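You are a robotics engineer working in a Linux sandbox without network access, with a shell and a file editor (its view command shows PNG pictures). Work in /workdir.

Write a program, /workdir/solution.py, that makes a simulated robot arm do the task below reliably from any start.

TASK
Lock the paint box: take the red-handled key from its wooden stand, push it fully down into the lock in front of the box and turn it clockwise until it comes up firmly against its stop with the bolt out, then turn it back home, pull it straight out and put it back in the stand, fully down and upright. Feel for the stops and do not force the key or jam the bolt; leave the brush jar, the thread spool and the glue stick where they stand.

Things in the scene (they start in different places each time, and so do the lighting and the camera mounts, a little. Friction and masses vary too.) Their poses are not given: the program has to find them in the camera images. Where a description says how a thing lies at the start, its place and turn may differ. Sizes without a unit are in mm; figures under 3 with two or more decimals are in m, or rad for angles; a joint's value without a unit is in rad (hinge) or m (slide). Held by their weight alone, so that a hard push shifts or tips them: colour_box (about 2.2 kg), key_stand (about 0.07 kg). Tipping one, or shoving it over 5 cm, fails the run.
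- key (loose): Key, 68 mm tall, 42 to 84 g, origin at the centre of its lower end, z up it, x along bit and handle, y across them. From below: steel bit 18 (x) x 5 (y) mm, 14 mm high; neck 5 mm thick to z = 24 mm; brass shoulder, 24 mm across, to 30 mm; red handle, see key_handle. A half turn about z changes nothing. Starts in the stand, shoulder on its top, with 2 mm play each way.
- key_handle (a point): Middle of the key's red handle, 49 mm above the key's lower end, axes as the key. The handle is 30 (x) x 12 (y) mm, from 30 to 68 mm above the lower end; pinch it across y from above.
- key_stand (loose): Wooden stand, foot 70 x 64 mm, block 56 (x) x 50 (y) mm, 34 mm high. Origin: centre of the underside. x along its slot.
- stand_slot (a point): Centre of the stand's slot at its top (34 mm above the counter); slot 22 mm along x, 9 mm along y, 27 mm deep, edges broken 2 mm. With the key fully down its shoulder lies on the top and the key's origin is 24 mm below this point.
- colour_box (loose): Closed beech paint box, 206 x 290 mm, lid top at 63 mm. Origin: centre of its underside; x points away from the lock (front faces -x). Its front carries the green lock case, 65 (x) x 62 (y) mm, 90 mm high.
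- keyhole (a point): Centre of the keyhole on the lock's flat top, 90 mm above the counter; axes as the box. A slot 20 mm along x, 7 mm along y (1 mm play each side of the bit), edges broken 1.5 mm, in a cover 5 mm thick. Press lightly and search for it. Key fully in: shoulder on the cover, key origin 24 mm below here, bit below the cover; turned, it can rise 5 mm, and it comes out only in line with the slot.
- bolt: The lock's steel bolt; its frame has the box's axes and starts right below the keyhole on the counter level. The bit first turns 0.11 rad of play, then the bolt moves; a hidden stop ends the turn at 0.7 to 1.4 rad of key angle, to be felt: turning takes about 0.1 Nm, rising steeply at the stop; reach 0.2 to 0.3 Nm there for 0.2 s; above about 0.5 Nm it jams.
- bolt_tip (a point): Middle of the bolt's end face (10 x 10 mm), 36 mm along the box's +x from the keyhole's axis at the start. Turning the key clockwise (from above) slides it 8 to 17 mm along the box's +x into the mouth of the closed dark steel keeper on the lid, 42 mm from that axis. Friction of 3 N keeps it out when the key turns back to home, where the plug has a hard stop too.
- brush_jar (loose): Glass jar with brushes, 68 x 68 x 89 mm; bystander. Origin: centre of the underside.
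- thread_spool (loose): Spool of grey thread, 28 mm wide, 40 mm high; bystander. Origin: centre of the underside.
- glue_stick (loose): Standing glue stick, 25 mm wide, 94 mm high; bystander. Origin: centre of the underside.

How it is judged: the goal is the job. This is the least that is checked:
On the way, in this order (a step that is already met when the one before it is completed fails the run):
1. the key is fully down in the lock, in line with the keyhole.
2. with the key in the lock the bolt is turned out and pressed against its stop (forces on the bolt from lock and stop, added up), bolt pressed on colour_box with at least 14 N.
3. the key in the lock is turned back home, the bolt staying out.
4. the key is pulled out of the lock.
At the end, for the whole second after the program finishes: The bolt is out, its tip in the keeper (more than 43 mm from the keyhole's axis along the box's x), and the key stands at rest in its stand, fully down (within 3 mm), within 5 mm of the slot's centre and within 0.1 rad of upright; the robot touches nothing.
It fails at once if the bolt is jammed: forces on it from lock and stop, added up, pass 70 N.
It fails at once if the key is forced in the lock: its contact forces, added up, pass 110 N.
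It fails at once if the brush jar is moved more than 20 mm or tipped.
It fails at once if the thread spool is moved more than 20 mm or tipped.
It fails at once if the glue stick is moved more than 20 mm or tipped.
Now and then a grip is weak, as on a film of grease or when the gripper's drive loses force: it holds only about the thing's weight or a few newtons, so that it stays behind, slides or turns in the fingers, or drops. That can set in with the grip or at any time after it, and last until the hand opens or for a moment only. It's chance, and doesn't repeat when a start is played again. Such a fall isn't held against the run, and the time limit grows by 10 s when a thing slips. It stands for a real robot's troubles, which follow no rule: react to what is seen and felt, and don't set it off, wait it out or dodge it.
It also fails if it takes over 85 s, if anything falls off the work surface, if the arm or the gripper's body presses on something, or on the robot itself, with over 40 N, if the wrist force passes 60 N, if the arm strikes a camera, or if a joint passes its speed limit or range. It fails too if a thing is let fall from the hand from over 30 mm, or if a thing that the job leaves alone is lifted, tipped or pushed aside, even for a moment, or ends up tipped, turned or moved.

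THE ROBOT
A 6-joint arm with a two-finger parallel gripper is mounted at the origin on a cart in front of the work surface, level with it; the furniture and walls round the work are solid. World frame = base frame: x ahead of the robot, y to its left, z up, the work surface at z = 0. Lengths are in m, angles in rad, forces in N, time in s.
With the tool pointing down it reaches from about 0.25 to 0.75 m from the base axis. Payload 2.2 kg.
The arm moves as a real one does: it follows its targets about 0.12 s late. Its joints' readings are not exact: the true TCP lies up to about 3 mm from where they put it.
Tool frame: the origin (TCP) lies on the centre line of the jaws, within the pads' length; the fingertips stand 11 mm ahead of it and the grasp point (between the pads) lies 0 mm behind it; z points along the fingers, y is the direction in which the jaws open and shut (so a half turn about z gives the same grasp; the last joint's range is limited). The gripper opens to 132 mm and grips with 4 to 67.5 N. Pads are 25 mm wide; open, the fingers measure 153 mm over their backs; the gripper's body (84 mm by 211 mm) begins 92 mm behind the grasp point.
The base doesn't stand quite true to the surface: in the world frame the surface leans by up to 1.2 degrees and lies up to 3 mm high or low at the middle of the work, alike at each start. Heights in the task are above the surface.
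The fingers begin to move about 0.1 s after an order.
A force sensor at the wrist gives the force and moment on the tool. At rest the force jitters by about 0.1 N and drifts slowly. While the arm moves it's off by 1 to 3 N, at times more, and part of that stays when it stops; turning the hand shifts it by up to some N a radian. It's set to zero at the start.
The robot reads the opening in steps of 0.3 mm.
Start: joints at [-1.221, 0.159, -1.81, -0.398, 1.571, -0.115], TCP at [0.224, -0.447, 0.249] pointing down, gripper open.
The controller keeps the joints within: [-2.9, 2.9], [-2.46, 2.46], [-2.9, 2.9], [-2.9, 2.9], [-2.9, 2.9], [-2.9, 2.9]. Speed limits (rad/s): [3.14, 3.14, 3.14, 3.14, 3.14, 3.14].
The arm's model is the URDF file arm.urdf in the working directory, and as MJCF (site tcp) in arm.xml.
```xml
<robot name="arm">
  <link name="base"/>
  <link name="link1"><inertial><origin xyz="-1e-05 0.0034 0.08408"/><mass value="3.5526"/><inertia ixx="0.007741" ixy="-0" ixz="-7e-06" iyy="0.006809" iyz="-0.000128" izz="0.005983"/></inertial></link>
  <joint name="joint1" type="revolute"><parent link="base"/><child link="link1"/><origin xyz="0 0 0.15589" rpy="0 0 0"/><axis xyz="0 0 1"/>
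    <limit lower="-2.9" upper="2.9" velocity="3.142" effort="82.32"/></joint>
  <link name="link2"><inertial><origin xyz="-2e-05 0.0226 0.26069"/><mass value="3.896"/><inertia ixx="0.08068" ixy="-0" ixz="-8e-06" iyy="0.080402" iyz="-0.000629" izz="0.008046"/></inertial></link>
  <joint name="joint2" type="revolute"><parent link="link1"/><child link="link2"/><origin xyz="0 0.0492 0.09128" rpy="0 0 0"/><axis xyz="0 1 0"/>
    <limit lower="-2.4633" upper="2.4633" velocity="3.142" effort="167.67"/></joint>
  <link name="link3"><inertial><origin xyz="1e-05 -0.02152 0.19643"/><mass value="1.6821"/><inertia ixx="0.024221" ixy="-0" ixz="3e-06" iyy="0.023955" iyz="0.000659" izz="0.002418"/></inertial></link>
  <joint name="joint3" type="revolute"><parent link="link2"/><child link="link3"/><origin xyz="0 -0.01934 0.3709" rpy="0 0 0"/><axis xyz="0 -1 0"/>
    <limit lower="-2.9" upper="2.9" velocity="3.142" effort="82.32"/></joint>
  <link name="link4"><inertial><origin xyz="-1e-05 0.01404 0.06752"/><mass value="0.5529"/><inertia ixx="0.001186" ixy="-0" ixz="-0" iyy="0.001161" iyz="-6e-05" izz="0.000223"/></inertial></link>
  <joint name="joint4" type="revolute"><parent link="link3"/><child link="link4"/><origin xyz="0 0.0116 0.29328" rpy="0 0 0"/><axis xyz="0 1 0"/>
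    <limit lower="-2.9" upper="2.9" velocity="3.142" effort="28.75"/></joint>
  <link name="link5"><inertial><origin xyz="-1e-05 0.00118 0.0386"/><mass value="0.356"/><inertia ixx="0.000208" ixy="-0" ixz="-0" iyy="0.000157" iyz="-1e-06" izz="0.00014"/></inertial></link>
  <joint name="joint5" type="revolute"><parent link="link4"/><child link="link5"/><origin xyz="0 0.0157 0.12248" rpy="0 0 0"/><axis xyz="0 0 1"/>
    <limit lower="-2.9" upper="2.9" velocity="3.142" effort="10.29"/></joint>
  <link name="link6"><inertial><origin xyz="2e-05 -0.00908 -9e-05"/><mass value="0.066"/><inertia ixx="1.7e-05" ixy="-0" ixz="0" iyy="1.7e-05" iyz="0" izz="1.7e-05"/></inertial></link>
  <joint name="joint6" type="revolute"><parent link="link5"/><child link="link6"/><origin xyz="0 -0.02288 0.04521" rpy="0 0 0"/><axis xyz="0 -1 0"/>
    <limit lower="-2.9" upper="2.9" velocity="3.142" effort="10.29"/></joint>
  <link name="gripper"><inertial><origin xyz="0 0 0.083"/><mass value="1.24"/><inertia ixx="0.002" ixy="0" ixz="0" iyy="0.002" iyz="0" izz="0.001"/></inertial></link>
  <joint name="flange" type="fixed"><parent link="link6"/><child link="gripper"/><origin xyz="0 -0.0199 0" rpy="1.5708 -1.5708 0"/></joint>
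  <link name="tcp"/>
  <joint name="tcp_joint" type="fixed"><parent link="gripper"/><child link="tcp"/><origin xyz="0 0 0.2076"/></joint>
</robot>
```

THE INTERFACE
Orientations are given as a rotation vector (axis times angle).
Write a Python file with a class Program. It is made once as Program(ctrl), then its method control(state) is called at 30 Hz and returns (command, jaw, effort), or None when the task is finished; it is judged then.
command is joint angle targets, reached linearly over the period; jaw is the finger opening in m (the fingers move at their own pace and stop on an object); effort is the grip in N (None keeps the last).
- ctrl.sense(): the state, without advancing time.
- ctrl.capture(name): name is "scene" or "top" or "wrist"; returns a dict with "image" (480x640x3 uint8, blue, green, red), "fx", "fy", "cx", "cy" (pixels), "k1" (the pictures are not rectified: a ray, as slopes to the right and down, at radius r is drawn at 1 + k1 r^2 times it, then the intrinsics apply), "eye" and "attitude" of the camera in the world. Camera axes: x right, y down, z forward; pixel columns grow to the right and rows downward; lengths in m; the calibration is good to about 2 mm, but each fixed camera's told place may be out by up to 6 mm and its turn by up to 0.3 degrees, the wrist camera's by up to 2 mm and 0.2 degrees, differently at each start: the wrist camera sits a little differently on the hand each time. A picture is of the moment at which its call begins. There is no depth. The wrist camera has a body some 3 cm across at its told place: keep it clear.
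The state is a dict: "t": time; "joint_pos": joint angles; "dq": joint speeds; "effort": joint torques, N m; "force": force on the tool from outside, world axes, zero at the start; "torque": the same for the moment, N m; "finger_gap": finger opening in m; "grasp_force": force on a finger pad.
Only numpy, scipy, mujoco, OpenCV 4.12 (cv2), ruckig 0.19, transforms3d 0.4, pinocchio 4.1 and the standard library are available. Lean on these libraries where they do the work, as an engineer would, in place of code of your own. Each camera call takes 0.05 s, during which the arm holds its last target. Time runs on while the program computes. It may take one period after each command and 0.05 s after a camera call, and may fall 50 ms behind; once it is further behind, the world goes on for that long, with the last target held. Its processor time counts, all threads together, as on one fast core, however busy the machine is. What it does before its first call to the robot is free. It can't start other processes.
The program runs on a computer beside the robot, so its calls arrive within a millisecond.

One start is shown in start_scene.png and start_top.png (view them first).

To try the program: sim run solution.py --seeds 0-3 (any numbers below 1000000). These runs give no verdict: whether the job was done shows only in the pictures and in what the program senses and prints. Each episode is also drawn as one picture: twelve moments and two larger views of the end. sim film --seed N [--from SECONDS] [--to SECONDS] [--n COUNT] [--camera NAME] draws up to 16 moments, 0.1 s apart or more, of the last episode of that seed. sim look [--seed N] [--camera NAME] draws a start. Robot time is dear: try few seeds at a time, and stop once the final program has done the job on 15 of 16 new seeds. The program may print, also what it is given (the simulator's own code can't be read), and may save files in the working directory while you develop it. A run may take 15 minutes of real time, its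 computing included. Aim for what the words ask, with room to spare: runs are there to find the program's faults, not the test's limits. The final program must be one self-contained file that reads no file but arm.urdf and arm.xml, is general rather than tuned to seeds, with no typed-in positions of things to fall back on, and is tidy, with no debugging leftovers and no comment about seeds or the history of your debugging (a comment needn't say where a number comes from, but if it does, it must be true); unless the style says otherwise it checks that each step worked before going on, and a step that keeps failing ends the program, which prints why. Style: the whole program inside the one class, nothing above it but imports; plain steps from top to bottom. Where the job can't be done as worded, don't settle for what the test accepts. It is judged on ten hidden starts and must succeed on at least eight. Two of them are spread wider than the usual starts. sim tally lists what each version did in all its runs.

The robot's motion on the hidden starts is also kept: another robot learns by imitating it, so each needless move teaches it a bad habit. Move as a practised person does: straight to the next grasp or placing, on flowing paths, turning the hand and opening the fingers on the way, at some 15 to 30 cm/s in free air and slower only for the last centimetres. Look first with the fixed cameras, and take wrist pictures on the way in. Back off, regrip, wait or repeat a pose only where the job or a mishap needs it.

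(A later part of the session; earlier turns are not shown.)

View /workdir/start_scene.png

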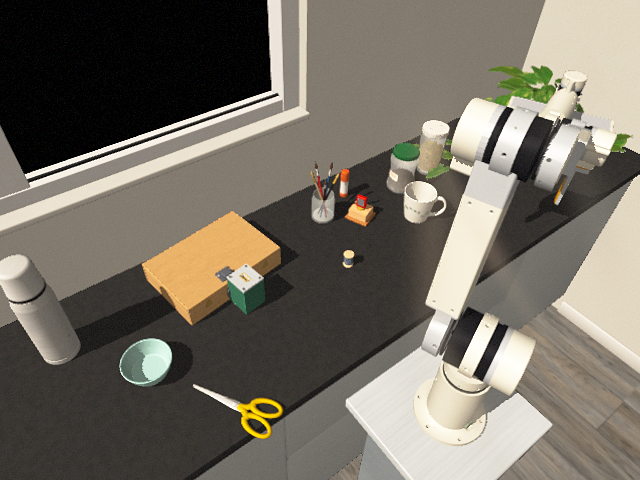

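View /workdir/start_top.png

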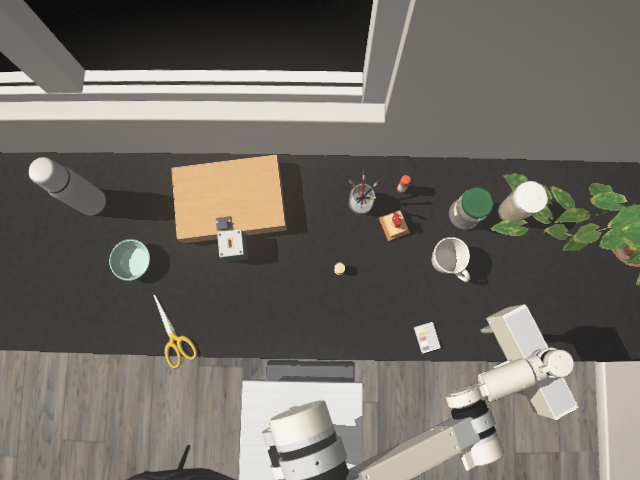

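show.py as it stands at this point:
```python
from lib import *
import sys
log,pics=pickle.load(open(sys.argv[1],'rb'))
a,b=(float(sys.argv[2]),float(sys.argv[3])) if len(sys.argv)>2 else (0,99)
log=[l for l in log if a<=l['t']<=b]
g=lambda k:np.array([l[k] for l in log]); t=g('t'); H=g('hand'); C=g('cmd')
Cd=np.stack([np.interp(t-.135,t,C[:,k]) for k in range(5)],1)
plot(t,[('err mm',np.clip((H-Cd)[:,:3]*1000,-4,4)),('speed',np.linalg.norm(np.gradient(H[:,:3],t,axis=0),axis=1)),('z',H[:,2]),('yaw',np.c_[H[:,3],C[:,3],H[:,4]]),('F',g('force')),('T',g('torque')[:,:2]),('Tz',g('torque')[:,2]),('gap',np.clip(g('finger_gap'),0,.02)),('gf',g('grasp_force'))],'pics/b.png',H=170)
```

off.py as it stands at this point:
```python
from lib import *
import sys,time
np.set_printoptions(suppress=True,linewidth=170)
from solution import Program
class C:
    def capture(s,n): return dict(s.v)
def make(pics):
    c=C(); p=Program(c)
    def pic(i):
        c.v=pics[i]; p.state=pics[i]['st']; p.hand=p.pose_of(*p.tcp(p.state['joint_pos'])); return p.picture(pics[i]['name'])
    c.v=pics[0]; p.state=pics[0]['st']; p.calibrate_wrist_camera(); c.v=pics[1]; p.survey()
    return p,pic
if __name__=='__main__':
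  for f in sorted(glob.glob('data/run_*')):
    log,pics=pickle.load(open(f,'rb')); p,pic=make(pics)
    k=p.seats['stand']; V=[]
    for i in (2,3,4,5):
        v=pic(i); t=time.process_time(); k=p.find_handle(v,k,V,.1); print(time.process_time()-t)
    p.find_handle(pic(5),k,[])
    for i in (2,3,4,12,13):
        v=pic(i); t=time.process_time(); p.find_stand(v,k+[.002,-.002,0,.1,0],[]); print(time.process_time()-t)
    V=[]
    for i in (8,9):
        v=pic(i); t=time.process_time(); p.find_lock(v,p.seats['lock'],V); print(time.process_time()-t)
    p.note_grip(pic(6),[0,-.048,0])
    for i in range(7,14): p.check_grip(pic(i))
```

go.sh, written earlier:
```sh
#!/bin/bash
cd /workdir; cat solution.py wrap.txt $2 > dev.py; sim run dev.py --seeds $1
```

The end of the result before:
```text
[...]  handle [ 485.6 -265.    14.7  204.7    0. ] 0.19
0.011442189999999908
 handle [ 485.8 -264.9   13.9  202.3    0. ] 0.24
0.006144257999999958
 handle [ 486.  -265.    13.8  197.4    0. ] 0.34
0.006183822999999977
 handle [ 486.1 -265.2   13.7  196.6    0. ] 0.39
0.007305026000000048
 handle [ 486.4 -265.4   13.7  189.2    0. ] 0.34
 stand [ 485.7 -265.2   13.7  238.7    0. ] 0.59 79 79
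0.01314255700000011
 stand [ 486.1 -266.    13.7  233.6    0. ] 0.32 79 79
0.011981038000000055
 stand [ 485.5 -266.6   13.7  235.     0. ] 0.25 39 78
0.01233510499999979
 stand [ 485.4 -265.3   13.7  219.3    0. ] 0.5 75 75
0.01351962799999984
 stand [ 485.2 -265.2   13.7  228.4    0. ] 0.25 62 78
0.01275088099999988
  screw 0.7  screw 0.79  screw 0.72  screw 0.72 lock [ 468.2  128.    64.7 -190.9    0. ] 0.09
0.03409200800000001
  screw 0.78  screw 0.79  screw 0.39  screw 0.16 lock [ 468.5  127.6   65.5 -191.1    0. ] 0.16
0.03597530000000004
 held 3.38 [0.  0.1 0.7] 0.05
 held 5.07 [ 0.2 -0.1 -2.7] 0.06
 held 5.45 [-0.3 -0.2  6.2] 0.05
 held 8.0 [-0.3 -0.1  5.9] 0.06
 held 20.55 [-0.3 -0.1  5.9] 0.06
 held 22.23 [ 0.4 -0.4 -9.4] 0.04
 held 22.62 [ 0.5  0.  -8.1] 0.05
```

```bash
cd /workdir; ./go.sh 1-6 | grep -v -e ' handle' -e ' eye' -e survey
```

```text
seed 1: ran (21.57 s)
  peaks (forces smoothed over 0.04 s; joint_speed as a share of its limit): {'wrist_N': 5.58, 'joint_speed': 0.31}
  printed:
     stand [ 585.  -228.8   12.8  -90.5    0. ] 0.46 75 75
    grip 3.2 [ 585.5 -229.9   13.4  -89.9    0. ] [  0.3  -0.5 -47.8] [ 0.585  -0.2288  0.0134 -0.0905  0.    ]
     held 3.82 [-0.  -0.1  1. ] 0.07
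      screw 0.72  screw 0.7  screw 0.75  screw 0.75 lock [492.5  93.9  65.2 179.8   0. ] 0.1
     held 5.27 [  0.9  -0.2 -15. ] 0.12
      screw 0.7  screw 0.67  screw 0.74  screw 0.28 lock [492.7  93.8  65.4 179.6   0. ] 0.2
     held 5.55 [-0.1 -0.2  1.6] 0.09
     held 7.67 [-0.1 -0.3  1.8] 0.07
    seated 7.6667 [ 0.56  0.    0.31  0.35 -1.68]
    Bolt on its stop at 1.44 rad. 11.3833
    home 14.05 -0.15977301057138346
     held 15.05 [-0.2 -0.3  2.2] 0.07
     stand [ 585.2 -229.9   13.4  -83.4    0. ] 0.29 79 79
     held 16.47 [  0.7  -0.2 -12.9] 0.07
     stand [ 585.1 -229.7   13.4  -86.     0. ] 0.29 64 78
     held 16.85 [  0.7  -0.4 -12.4] 0.09
     held 19.2 [-0.   0.   0.1] 0.0
    seated 19.2 [ 0.74 -0.52 -0.03 -0.31 -2.54]
    end [-0.8  0.4 -0.3  2.4  0. ]
    The box is locked and the key is back in its stand.
    LOG data/run_9643994747.pkl
seed 2: ran (19.8 s)
  peaks (forces smoothed over 0.04 s; joint_speed as a share of its limit): {'wrist_N': 9.12, 'joint_speed': 0.31}
  printed:
     stand [ 424.1 -106.8   14.3 -445.3    0. ] 0.32 46 75
    grip 3.1667 [ 425.3 -107.7   15.1 -483.8    0. ] [  0.4  -0.3 -48.4] [ 0.4241 -0.1068  0.0151 -0.4453  0.    ]
     held 3.78 [-0.6 -0.1  9.3] 0.04
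      screw 0.56  screw 0.58  screw 0.62  screw 0.63 lock [ 478.9  248.3   62.6 -163.2    0. ] 0.07
     held 5.33 [  0.7  -0.3 -14.4] 0.12
      screw 0.67  screw 0.77  screw 0.38  screw 0.2 lock [ 479.2  247.7   63.8 -165.1    0. ] 0.26
     held 5.68 [-0.1 -0.3 -0.1] 0.14
     held 7.3 [-0.1 -0.5 -2.8] 0.11
    seated 7.3 [ 0.6  -0.04  3.93  0.28 -1.36]
    Bolt on its stop at 1.03 rad. 10.0833
    home 12.2833 -0.15505003583211507
     held 13.28 [-0.  -0.5 -3.2] 0.12
     stand [ 423.5 -108.6   15.  -445.1    0. ] 0.38 75 75
     held 14.8 [ 0.5  0.2 -9.5] 0.07
     stand [ 423.5 -108.3   15.  -442.2    0. ] 0.49 61 78
     held 15.22 [ 0.3  0.1 -5.3] 0.08
     held 17.43 [0.  0.  0.2] 0.04
    seated 17.4333 [ 0.48 -0.23 -0.02 -0.07 -1.62]
    end [ -1.5   0.6  -3.  -17.8   0. ]
    The box is locked and the key is back in its stand.
    LOG data/run_9651505628.pkl
seed 3: ran (22.0 s)
  peaks (forces smoothed over 0.04 s; joint_speed as a share of its limit): {'wrist_N': 10.84, 'joint_speed': 0.31}
  printed:
     stand [ 504.7 -261.6   13.4 -341.2    0. ] 0.27 65 75
    grip 2.9667 [ 505.3 -262.6   13.6 -340.5    0. ] [  0.2  -0.2 -48. ] [ 0.5047 -0.2616  0.0136 -0.3412  0.    ]
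     held 3.58 [0. 0. 0.] 0.0
      screw 0.73  screw 0.77  screw 0.73  screw 0.72 lock [468.1 181.   63.6  33.5   0. ] 0.12
     held 5.47 [ 0.1 -0.1 -0.5] 0.05
      screw 0.77  screw 0.77  screw 0.45  screw 0.09 lock [468.5 180.6  64.2  32.5   0. ] 0.29
     held 5.85 [-0.  -0.3 -0.8] 0.05
     held 7.67 [-0.2 -0.3  1.5] 0.1
    seated 7.6667 [ 0.51  0.14  0.84  0.07 -1.6 ]
    Bolt on its stop at 1.39 rad. 11.5833
    home 14.0833 -0.1571643525320668
     held 15.08 [-0.2 -0.4  1.6] 0.07
     stand [ 505.  -262.    13.6 -340.9    0. ] 0.38 79 79
     held 16.97 [  0.5  -0.3 -12.1] 0.07
     stand [ 504.8 -262.    13.6 -340.9    0. ] 0.33 63 78
     held 17.35 [ 0.5  0.1 -7.4] 0.02
     held 19.63 [0. 0. 0.] 0.0
    seated 19.6333 [ 0.57 -0.24 -0.02  0.01 -1.85]
    end [ 0.1  0.2  1.4 -5.8  0. ]
    The box is locked and the key is back in its stand.
    LOG data/run_9644680371.pkl
seed 4: ran (21.3 s)
  peaks (forces smoothed over 0.04 s; joint_speed as a share of its limit): {'wrist_N': 22.35, 'joint_speed': 0.31}
  printed:
     stand [ 429.8 -232.4   14.1 -324.3    0. ] 0.65 75 75
    grip 2.7333 [ 431.  -232.6   13.  -327.8    0. ] [  0.5  -0.4 -48. ] [ 0.4298 -0.2324  0.013  -0.3243  0.    ]
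     held 3.35 [0.  0.  0.5] 0.06
      screw 0.75  screw 0.75  screw 0.74  screw 0.79 lock [ 483.8  105.4   64.4 -165.1    0. ] 0.1
     held 4.83 [ 0.6  0.5 -4.5] 0.07
      screw 0.74  screw 0.73  screw 0.21  screw 0.73 lock [ 484.2  104.9   65.1 -163.1    0. ] 0.29
     held 5.28 [-0.6  0.4 16.9] 0.1
     held 7.17 [-3.5  0.  60.4] 0.14
    seated 7.1667 [-2.87  0.38  0.86 -0.41 58.79]
    The grip is weak: taking the key again in the lock. 7.1667
    grip 7.7833 [ 483.2  105.3   65.1 -156.5    0. ] [ -1.5  -0.7 -49.8] [ 0.4298 -0.2324  0.013  -0.3243  0.    ]
    Bolt on its stop at 1.14 rad. 11.0333
    home 14.0 -0.14612401755683763
    Stopped at 20.0 s: the arm does not reach its target
    LOG data/run_9646807841.pkl
seed 5: ran (21.2 s)
  peaks (forces smoothed over 0.04 s; joint_speed as a share of its limit): {'wrist_N': 5.58, 'joint_speed': 0.31}
  printed:
     stand [ 525.4 -281.2   14.1 -451.2    0. ] 0.52 75 75
    grip 3.0667 [ 525.4 -279.9   13.6 -482.5    0. ] [  0.4   0.1 -47.9] [ 0.5254 -0.2812  0.0136 -0.4512  0.    ]
     held 3.68 [ 0.1  0.2 -0.6] 0.07
      screw 0.79  screw 0.8  screw 0.75  screw 0.47 lock [447.5 171.7  62.8 -87.7   0. ] 0.07
     held 5.6 [ 0.6  0.5 -9.3] 0.12
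      screw 0.8  screw 0.8  screw 0.21  screw 0.26 lock [447.9 171.1  63.9 -88.5   0. ] 0.22
     held 5.98 [-0.   0.2 -0.5] 0.04
     held 7.77 [-0.2  0.3  3.9] 0.07
    seated 7.7667 [ 0.69 -0.24  0.93 -0.85 -1.59]
    Bolt on its stop at 1.26 rad. 10.85
    home 13.2833 -0.1660469664002256
     held 14.28 [-0.   0.1 -0.8] 0.04
     stand [ 524.8 -281.8   13.6 -455.     0. ] 0.32 79 79
     held 16.2 [  0.5  -0.1 -11.2] 0.1
     stand [ 524.8 -281.5   13.6 -455.4    0. ] 0.46 63 78
     held 16.62 [ 0.3 -0.2 -7.9] 0.11
     held 18.83 [ 0.1  0.1 -0.2] 0.02
    seated 18.8333 [ 0.29 -0.26 -0.01 -0.09 -1.18]
    end [-0.3  0.2  0.4 -5.4  0. ]
    The box is locked and the key is back in its stand.
    LOG data/run_9667717595.pkl
seed 6: ran (21.57 s)
  peaks (forces smoothed over 0.04 s; joint_speed as a share of its limit): {'wrist_N': 9.73, 'joint_speed': 0.3}
  printed:
     stand [ 482.8 -228.8   13.1 -167.1    0. ] 0.33 75 75
    grip 2.8 [ 483.7 -230.1   13.1 -146.1    0. ] [  0.1   0.1 -48.2] [ 0.4828 -0.2288  0.0131 -0.1671  0.    ]
     held 3.42 [ 0.2 -0.  -3.1] 0.02
      screw 0.77  screw 0.75  screw 0.75  screw 0.8 lock [490.2 154.2  64.1 -49.    0. ] 0.09
     held 5.07 [  0.8   0.2 -11.1] 0.09
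      screw 0.76  screw 0.75  screw 0.57  screw 0.18 lock [490.4 154.2  64.1 -52.2   0. ] 0.25
     held 5.45 [ 0.2  0.  -1.1] 0.07
     held 7.3 [-0.2  0.3  4.8] 0.1
    seated 7.3 [ 0.75  0.36  1.18  0.57 -2.49]
    Bolt on its stop at 1.28 rad. 11.3833
    home 13.8833 -0.15637857035060584
     held 14.88 [-0.2 -0.   4.1] 0.03
     stand [ 482.9 -230.    13.1 -168.4    0. ] 0.43 75 75
     held 16.53 [  1.1  -0.1 -18.5] 0.04
     stand [ 482.8 -229.7   13.  -165.4    0. ] 0.36 63 78
     held 16.92 [  0.9  -0.1 -15.6] 0.06
     held 19.2 [ 0.3 -0.1 -5.3] 0.04
    seated 19.2 [ 0.34 -0.52 -0.02 -0.69 -1.6 ]
    end [-0.4  0.   0.4 -3.2  0. ]
    The box is locked and the key is back in its stand.
    LOG data/run_9668788075.pkl
seed 1 drawn, picture: /workdir/pics/film_19_1.png
seed 2 drawn, picture: /workdir/pics/film_19_2.png
seed 3 drawn, picture: /workdir/pics/film_19_3.png
seed 4 drawn, picture: /workdir/pics/film_19_4.png
seed 5 drawn, picture: /workdir/pics/film_19_5.png
seed 6 drawn, picture: /workdir/pics/film_19_6.png
6 run
```

```bash
cd /workdir; python show.py data/run_9651505628.pkl 5 14; mv pics/b.png pics/a.png; python show.py data/run_9646807841.pkl 4.5 16
```

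View /workdir/pics/a.png

View /workdir/pics/b.png

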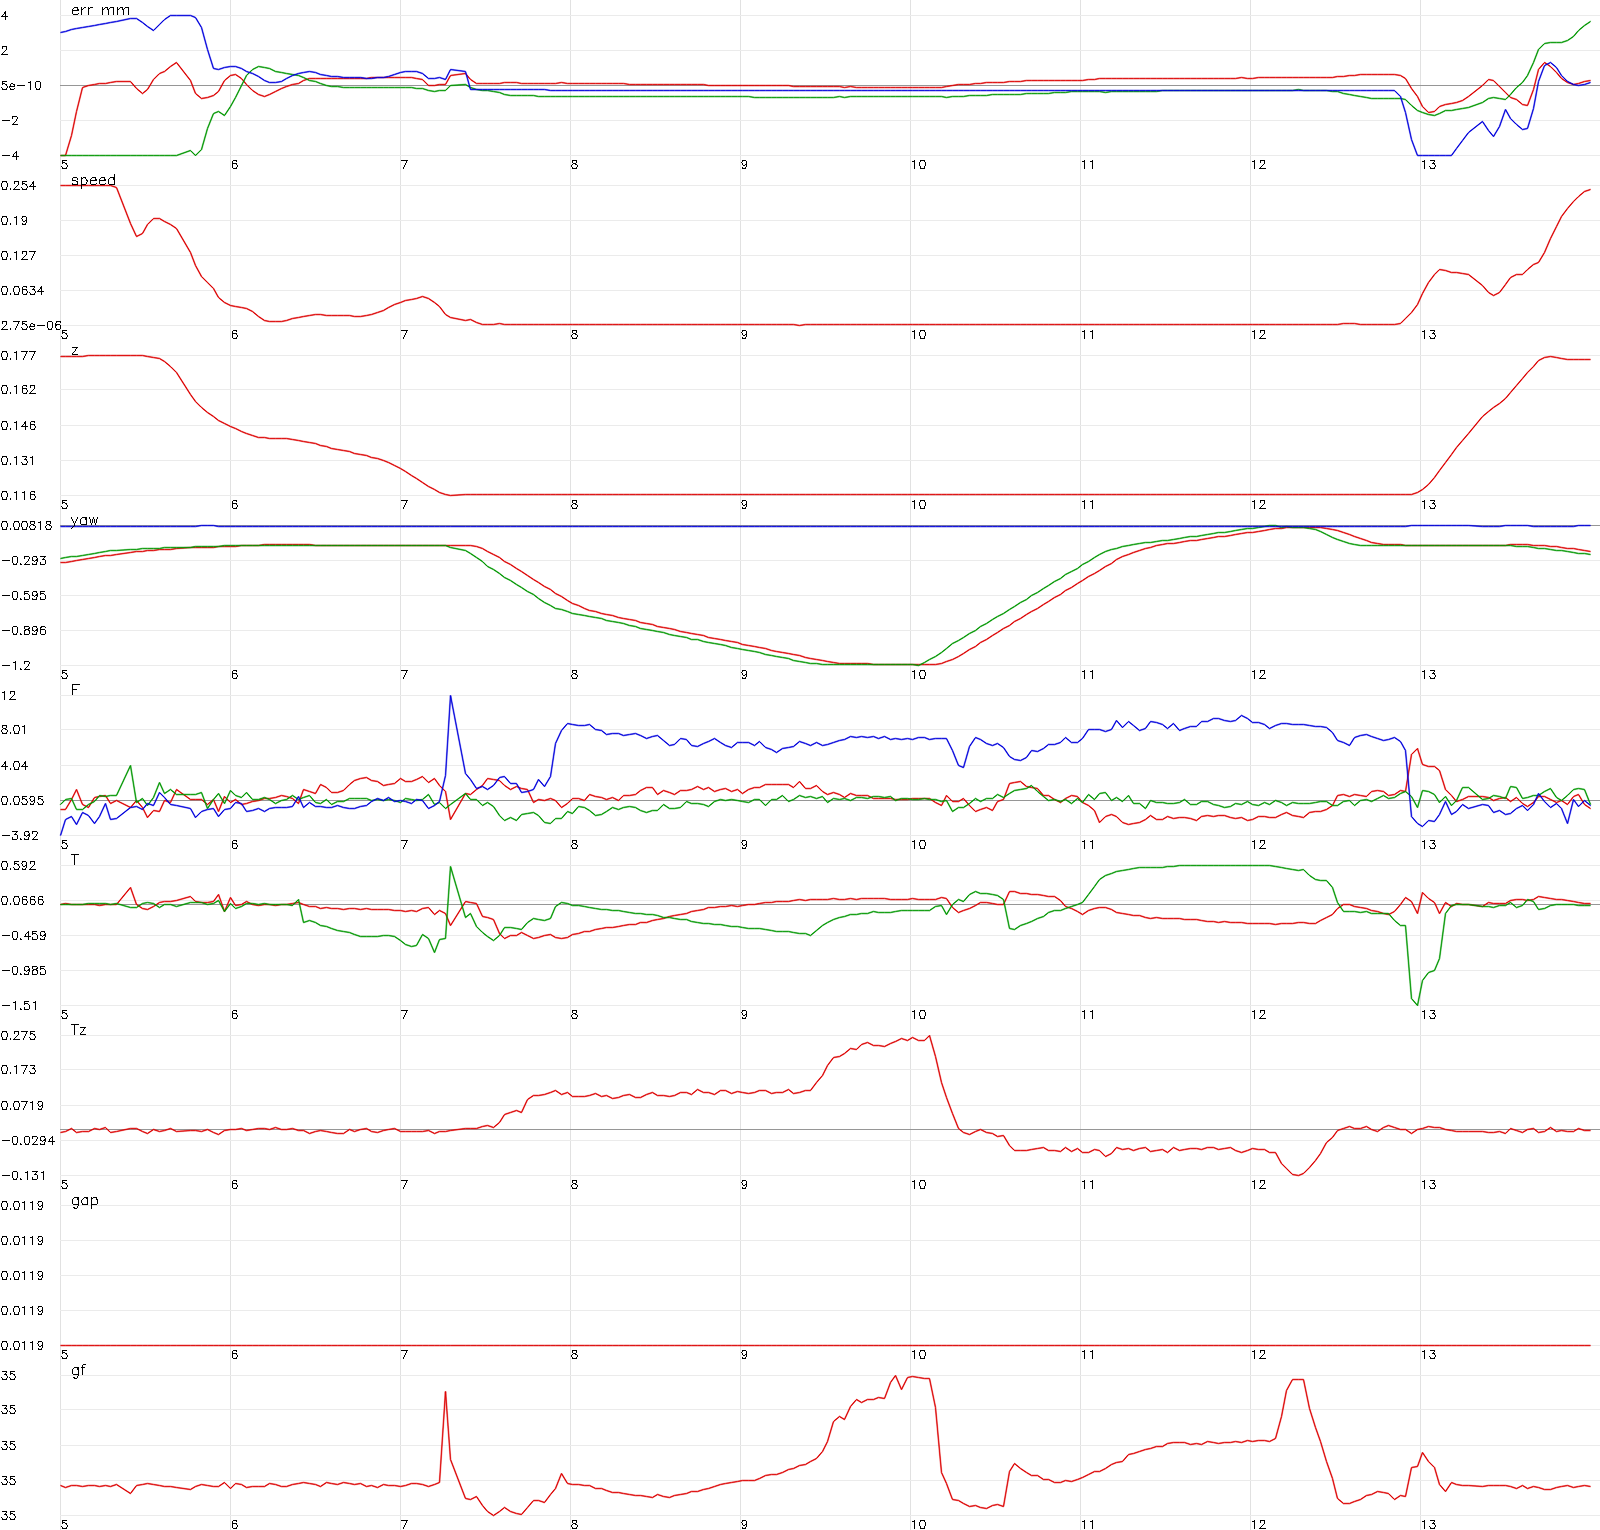

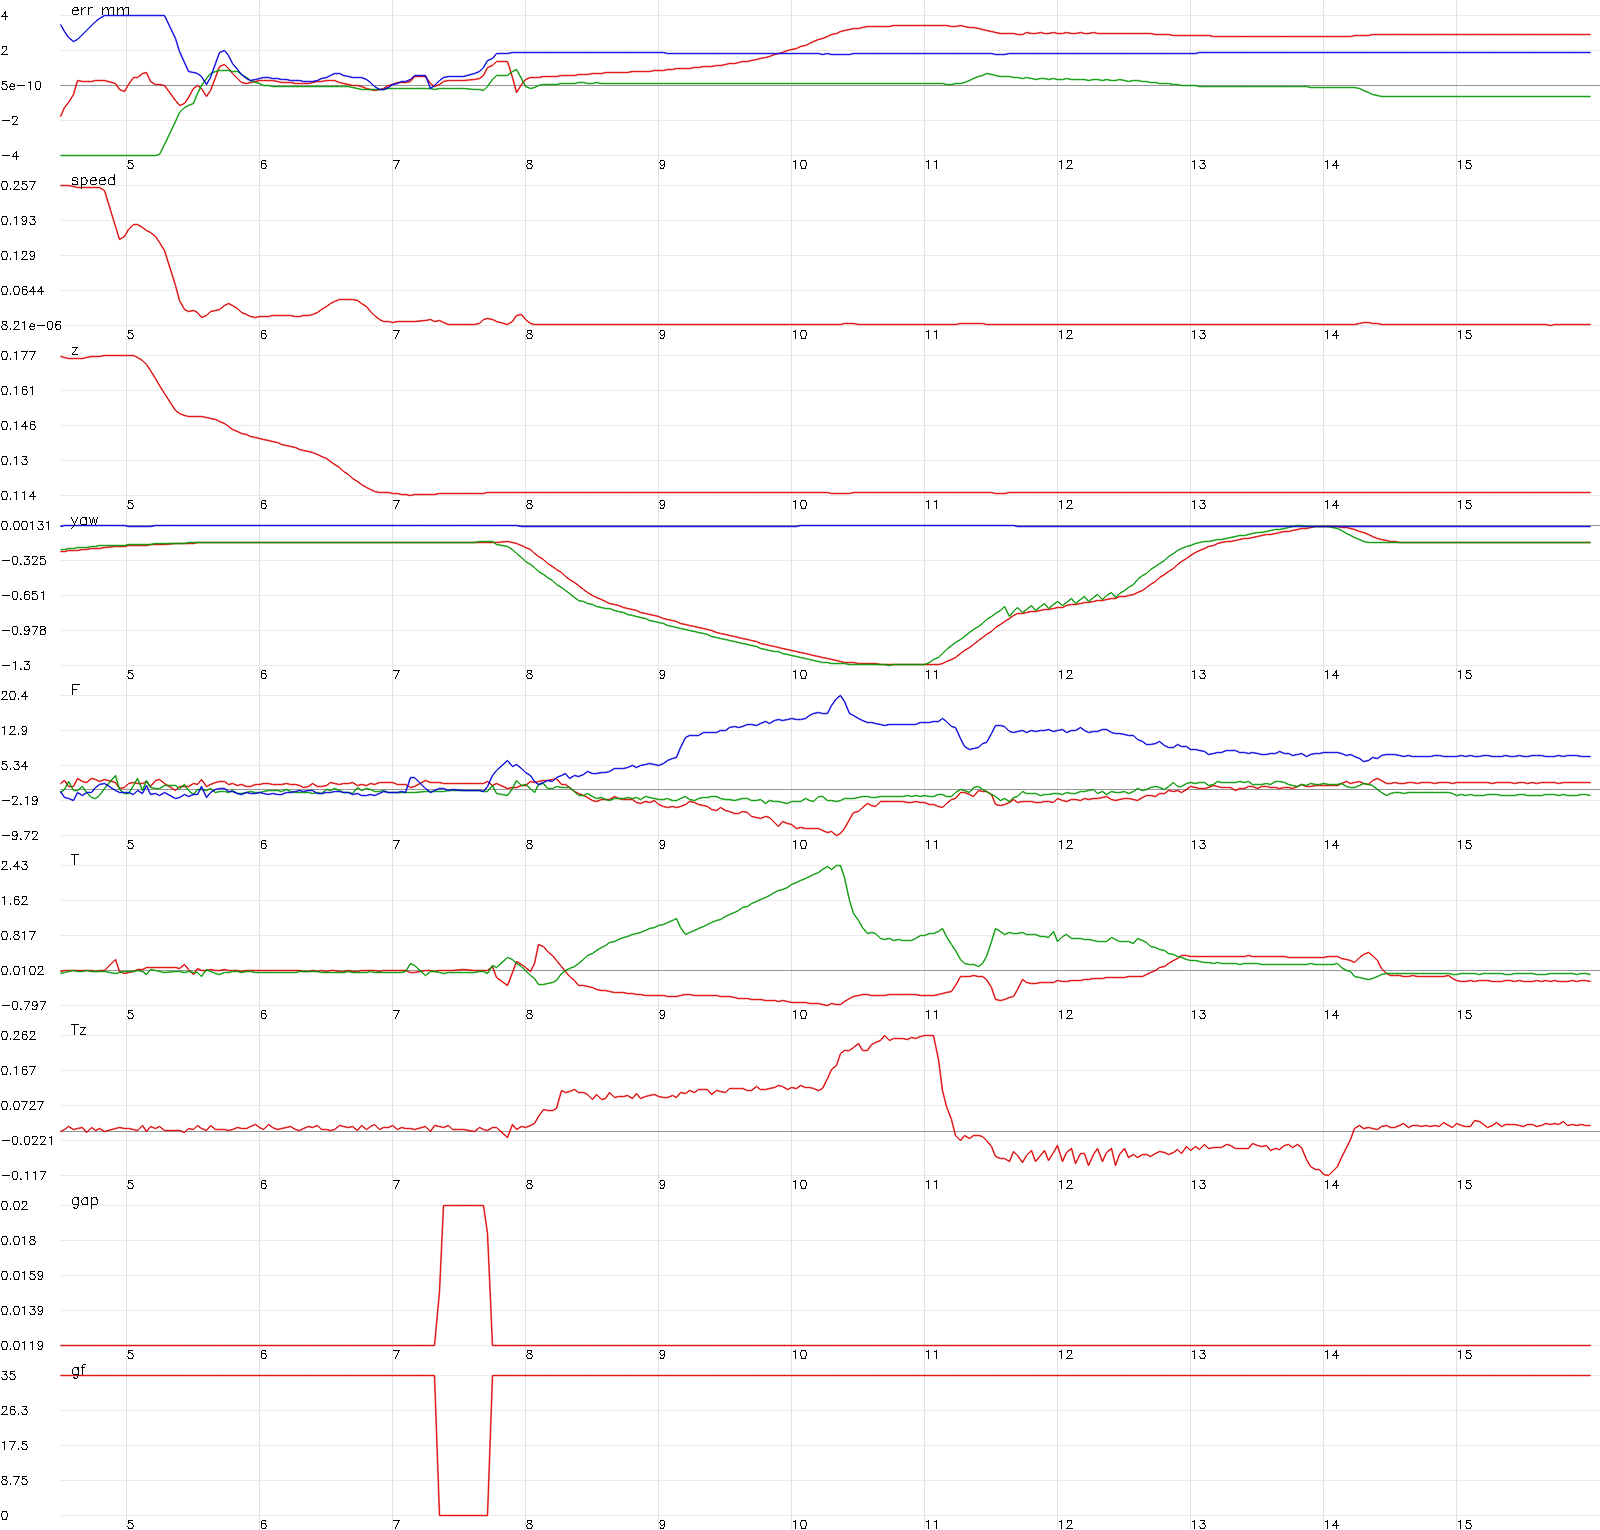

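```bash
cd /workdir; cat > e1.py <<'E'
from off import *
import io,contextlib
rows=[]
for f in sorted(glob.glob('data/run_*')):
    log,pics=pickle.load(open(f,'rb'))
    with contextlib.redirect_stdout(io.StringIO()):
        p,pic=make(pics); k=p.seats['stand']; V=[]; z=[]
        for i in (2,3,4,5): k=p.find_handle(pic(i),k,V,.1); z.append(k[2])
        z.append(p.find_handle(pic(5),k,V[1:3],.0)[2]); z.append(p.find_handle(pic(5),k,V[2:3],.0)[2])
        s=[p.find_handle(pic(i),k,[],0)[2] for i in (2,3,4,5)]
        V=[]; l=[]
        for i in (8,9): L=p.find_lock(pic(i),p.seats['lock'],V); l.append(L[2])
    pic(6); zg=p.hand[2]; pic(10); zs=p.hand[2]
    print(f[-14:],(k[:2]*1e3).round(),np.round(np.array(z)*1e3,1),np.round(np.array(s)*1e3,1),(L[:2]*1e3).round(),np.round(np.array(l)*1e3,1),'rise',round((zs-zg)*1e3,1), 'implied key z',round((l[1]-zs+zg)*1e3,1))
log,pics=pickle.load(open('data/run_9646807841.pkl','rb'))
a=np.hstack([cv2.resize(pics[i]['image'][220:420,200:340],None,fx=2.6,fy=2.6,interpolation=cv2.INTER_CUBIC) for i in (6,9,10,11,13)])
log,pics=pickle.load(open('data/run_9651505628.pkl','rb'))
b=np.hstack([pics[i]['image'] for i in (2,3,4)])[:,:a.shape[1]]
cv2.imwrite('pics/a.png',np.vstack([a,b]))
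for f in ('data/run_9651505628.pkl','data/run_9643994747.pkl'):
  log,pics=pickle.load(open(f,'rb'))
  t=np.array([l['t'] for l in log]); z=np.array([l['cmd'][2] for l in log]); 
  i=[i for i in range(len(t)-1) if t[i]>11 and z[i+1]>z[i]+1e-5][0]
  for l in log[i:i+13]: print(round(l['t'],2),((l['qc']-log[i]['joint_pos'])*1e3).round(1)[:4],((l['joint_pos']-log[i]['joint_pos'])*1e3).round(1)[:4],l['effort'].round(1)[:4],((l['hand']-log[i]['hand'])*1e3).round(1)[:3],l['torque'].round(2))
E
python e1.py
```

View /workdir/pics/a.png

```text
9476231002.pkl [ 585. -230.] [13.2 12.9 13.4 13.3 13.3 13.7] [13.3 10.5 13.6 14.8] [493.  94.] [65.1 65.4] rise 52.3 implied key z 13.1
9476339585.pkl [ 486. -265.] [14.7 13.9 13.8 13.7 14.  14.6] [14.8 14.7 14.4 15.2] [469. 128.] [64.7 65.5] rise 52.0 implied key z 13.5
9643994747.pkl [ 585. -230.] [13.5 12.8 13.4 13.2 13.2 13.4] [13.6  9.8 12.8 14.7] [493.  94.] [65.2 65.5] rise 52.3 implied key z 13.2
9644680371.pkl [ 505. -262.] [13.9 13.4 13.6 13.5 14.  14.8] [14.  13.1 15.4 15.5] [469. 181.] [63.6 64.3] rise 51.5 implied key z 12.8
9646807841.pkl [ 431. -232.] [14.  14.1 13.  12.3 12.  12.7] [14.2 11.2 12.5 13.5] [484. 105.] [64.4 65.1] rise 52.9 implied key z 12.2
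9651505628.pkl [ 424. -107.] [13.2 14.3 15.1 13.2 11.4 12.3] [13.3 -0.1 11.5 12.8] [479. 248.] [62.6 63.8] rise 52.7 implied key z 11.1
9667717595.pkl [ 525. -280.] [16.7 14.1 13.6 13.2 13.2 13.8] [16.9 13.7 14.6 14.2] [448. 171.] [62.8 64. ] rise 51.2 implied key z 12.8
9668788075.pkl [ 483. -230.] [12.5 13.1 13.1 12.7 12.8 13.5] [12.6 11.4 14.1 14.2] [490. 154.] [64.1 64.2] rise 52.2 implied key z 12.0
12.68 [ 2.7 -0.1  3.1  5.4] [0. 0. 0. 0.] [ -0.  -10.4   9.2  -1.5] [0. 0. 0.] [-0.07 -0.1   0.01]
12.72 [ 2.5 -2.1  3.8  8. ] [-0.  0. -0.  0.] [ -0.3 -10.6   9.1  -1.6] [ 0. -0. -0.] [-0.09 -0.13  0.  ]
12.75 [ 2.3 -2.7  8.  11. ] [-0. -0. -0.  0.] [ -0.6 -11.1   8.9  -1.6] [ 0. -0.  0.] [-0.11 -0.13 -0.01]
12.78 [ 2.1 -4.5  8.1 13. ] [-0.  0. -0.  0.] [ -1.  -13.8   9.3  -1.2] [ 0. -0. -0.] [-0.14 -0.14  0.01]
12.82 [ 2.  -7.8  9.2 17.7] [-0. -0. -0.  0.] [ -1.3 -16.4  11.7  -0.6] [ 0. -0. -0.] [-0.15 -0.14  0.01]
12.85 [  1.9 -12.4  11.3  24.5] [-0.  -0.   0.   0.1] [ -1.4 -20.   12.9  -0. ] [ 0. -0. -0.] [-0.11 -0.24  0.01]
12.88 [  1.8 -17.5  13.9  32.4] [-0.   0.   0.7  1.5] [ -1.6 -26.5  12.3   0.1] [-0.  -0.1 -0. ] [-0.   -0.31  0.  ]
12.92 [  1.7 -22.8  16.7  40.6] [-0.  -0.1  1.8  4.4] [ -1.7 -32.8  12.1   0.2] [-0.2 -0.1  0. ] [ 0.11 -0.32  0.  ]
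12.95 [  1.6 -28.   19.7  48.9] [-0.  -1.1  2.9  9.5] [ -1.7 -36.7  13.7  -0.3] [-0.8 -0.4  0.1] [ 0.04 -1.42 -0.01]
12.98 [  1.6 -33.2  22.8  57.3] [-0.1 -3.4  4.5 15.8] [ -1.5 -39.8  14.3   0.1] [-1.3 -0.7  0.9] [-0.13 -1.51  0.  ]
13.02 [  1.6 -38.3  26.1  65.7] [-0.1 -7.2  6.7 24.2] [ -1.3 -39.2  15.2  -0.6] [-1.8 -0.9  2.3] [ 0.19 -1.14  0.  ]
13.05 [  1.5 -43.4  29.5  74.2] [ -0.1 -12.3   9.5  33.2] [ -1.  -37.6  15.3  -0.7] [-2.1 -1.   4.6] [ 0.09 -1.02  0.01]
13.08 [  1.5 -48.5  32.9  82.8] [ -0.1 -18.   12.9  42.2] [ -0.8 -37.2  15.4  -0.9] [-2.1 -1.   7.4] [ 0.03 -0.99  0.01]
14.45 [ 1.  -0.3  0.5  0. ] [0. 0. 0. 0.] [ 6.7 -8.3 12.3 -3.6] [0. 0. 0.] [-0.58 -0.1   0.02]
14.48 [ 0.9 -2.3  1.6  2.3] [ 0.1 -0.  -0.  -0. ] [ 6.6 -8.4 12.3 -3.5] [-0.   0.1 -0. ] [-0.6  -0.1   0.01]
14.52 [ 0.8 -6.   8.7  3.2] [ 0.2 -0.   0.   0. ] [ 6.7 -8.8 12.4 -3.6] [-0.   0.2  0. ] [-0.57 -0.11  0.02]
14.55 [ 0.8 -7.4  8.6  6.2] [ 0.2 -0.  -0.  -0. ] [  6.7 -12.   13.4  -3.3] [-0.   0.2  0. ] [-0.58 -0.1   0.02]
14.58 [  0.7 -10.6   9.6  12. ] [0.3 0.  0.2 0.1] [  6.7 -18.9  15.9  -2.9] [0.  0.2 0. ] [-0.6   0.09  0.02]
14.62 [  0.7 -15.3  11.6  20. ] [0.3 0.1 1.3 0.1] [  6.7 -24.9  16.3  -2. ] [0.5 0.3 0.4] [-0.49  0.02  0.03]
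14.65 [  0.7 -20.8  14.2  29.1] [0.4 0.1 3.2 0.4] [  6.5 -32.7  15.1  -1.1] [1.3 0.5 1. ] [-0.52  0.08  0.03]
14.68 [  0.6 -26.5  17.   38.4] [ 0.4 -0.5  5.   4.2] [  6.6 -37.6  15.9  -1.8] [1.3 0.5 1.3] [-0.57  0.03  0.03]
14.72 [  0.6 -32.1  20.   47.8] [ 0.4 -2.6  7.   9.7] [  6.8 -38.5  15.7  -1.4] [1.2 0.5 2.2] [-0.58 -0.15  0.03]
14.75 [  0.6 -37.7  23.2  57.2] [ 0.4 -6.5  9.4 16.7] [  6.8 -37.7  15.8  -1.4] [1.1 0.5 3.8] [-0.58 -0.13  0.03]
14.78 [  0.6 -43.3  26.5  66.6] [  0.4 -11.7  12.1  24.8] [  6.8 -36.1  15.7  -1.5] [1.  0.4 6. ] [-0.56 -0.05  0.04]
14.82 [  0.6 -48.9  30.   76. ] [  0.4 -17.7  15.   33.7] [  6.8 -34.4  15.8  -1.5] [0.9 0.5 8.6] [-0.52 -0.09  0.04]
14.85 [  0.6 -54.4  33.5  85.5] [  0.4 -24.3  18.2  42.9] [  6.8 -33.   15.7  -1.4] [ 0.9  0.5 11.5] [-0.48  0.03  0.04]
```

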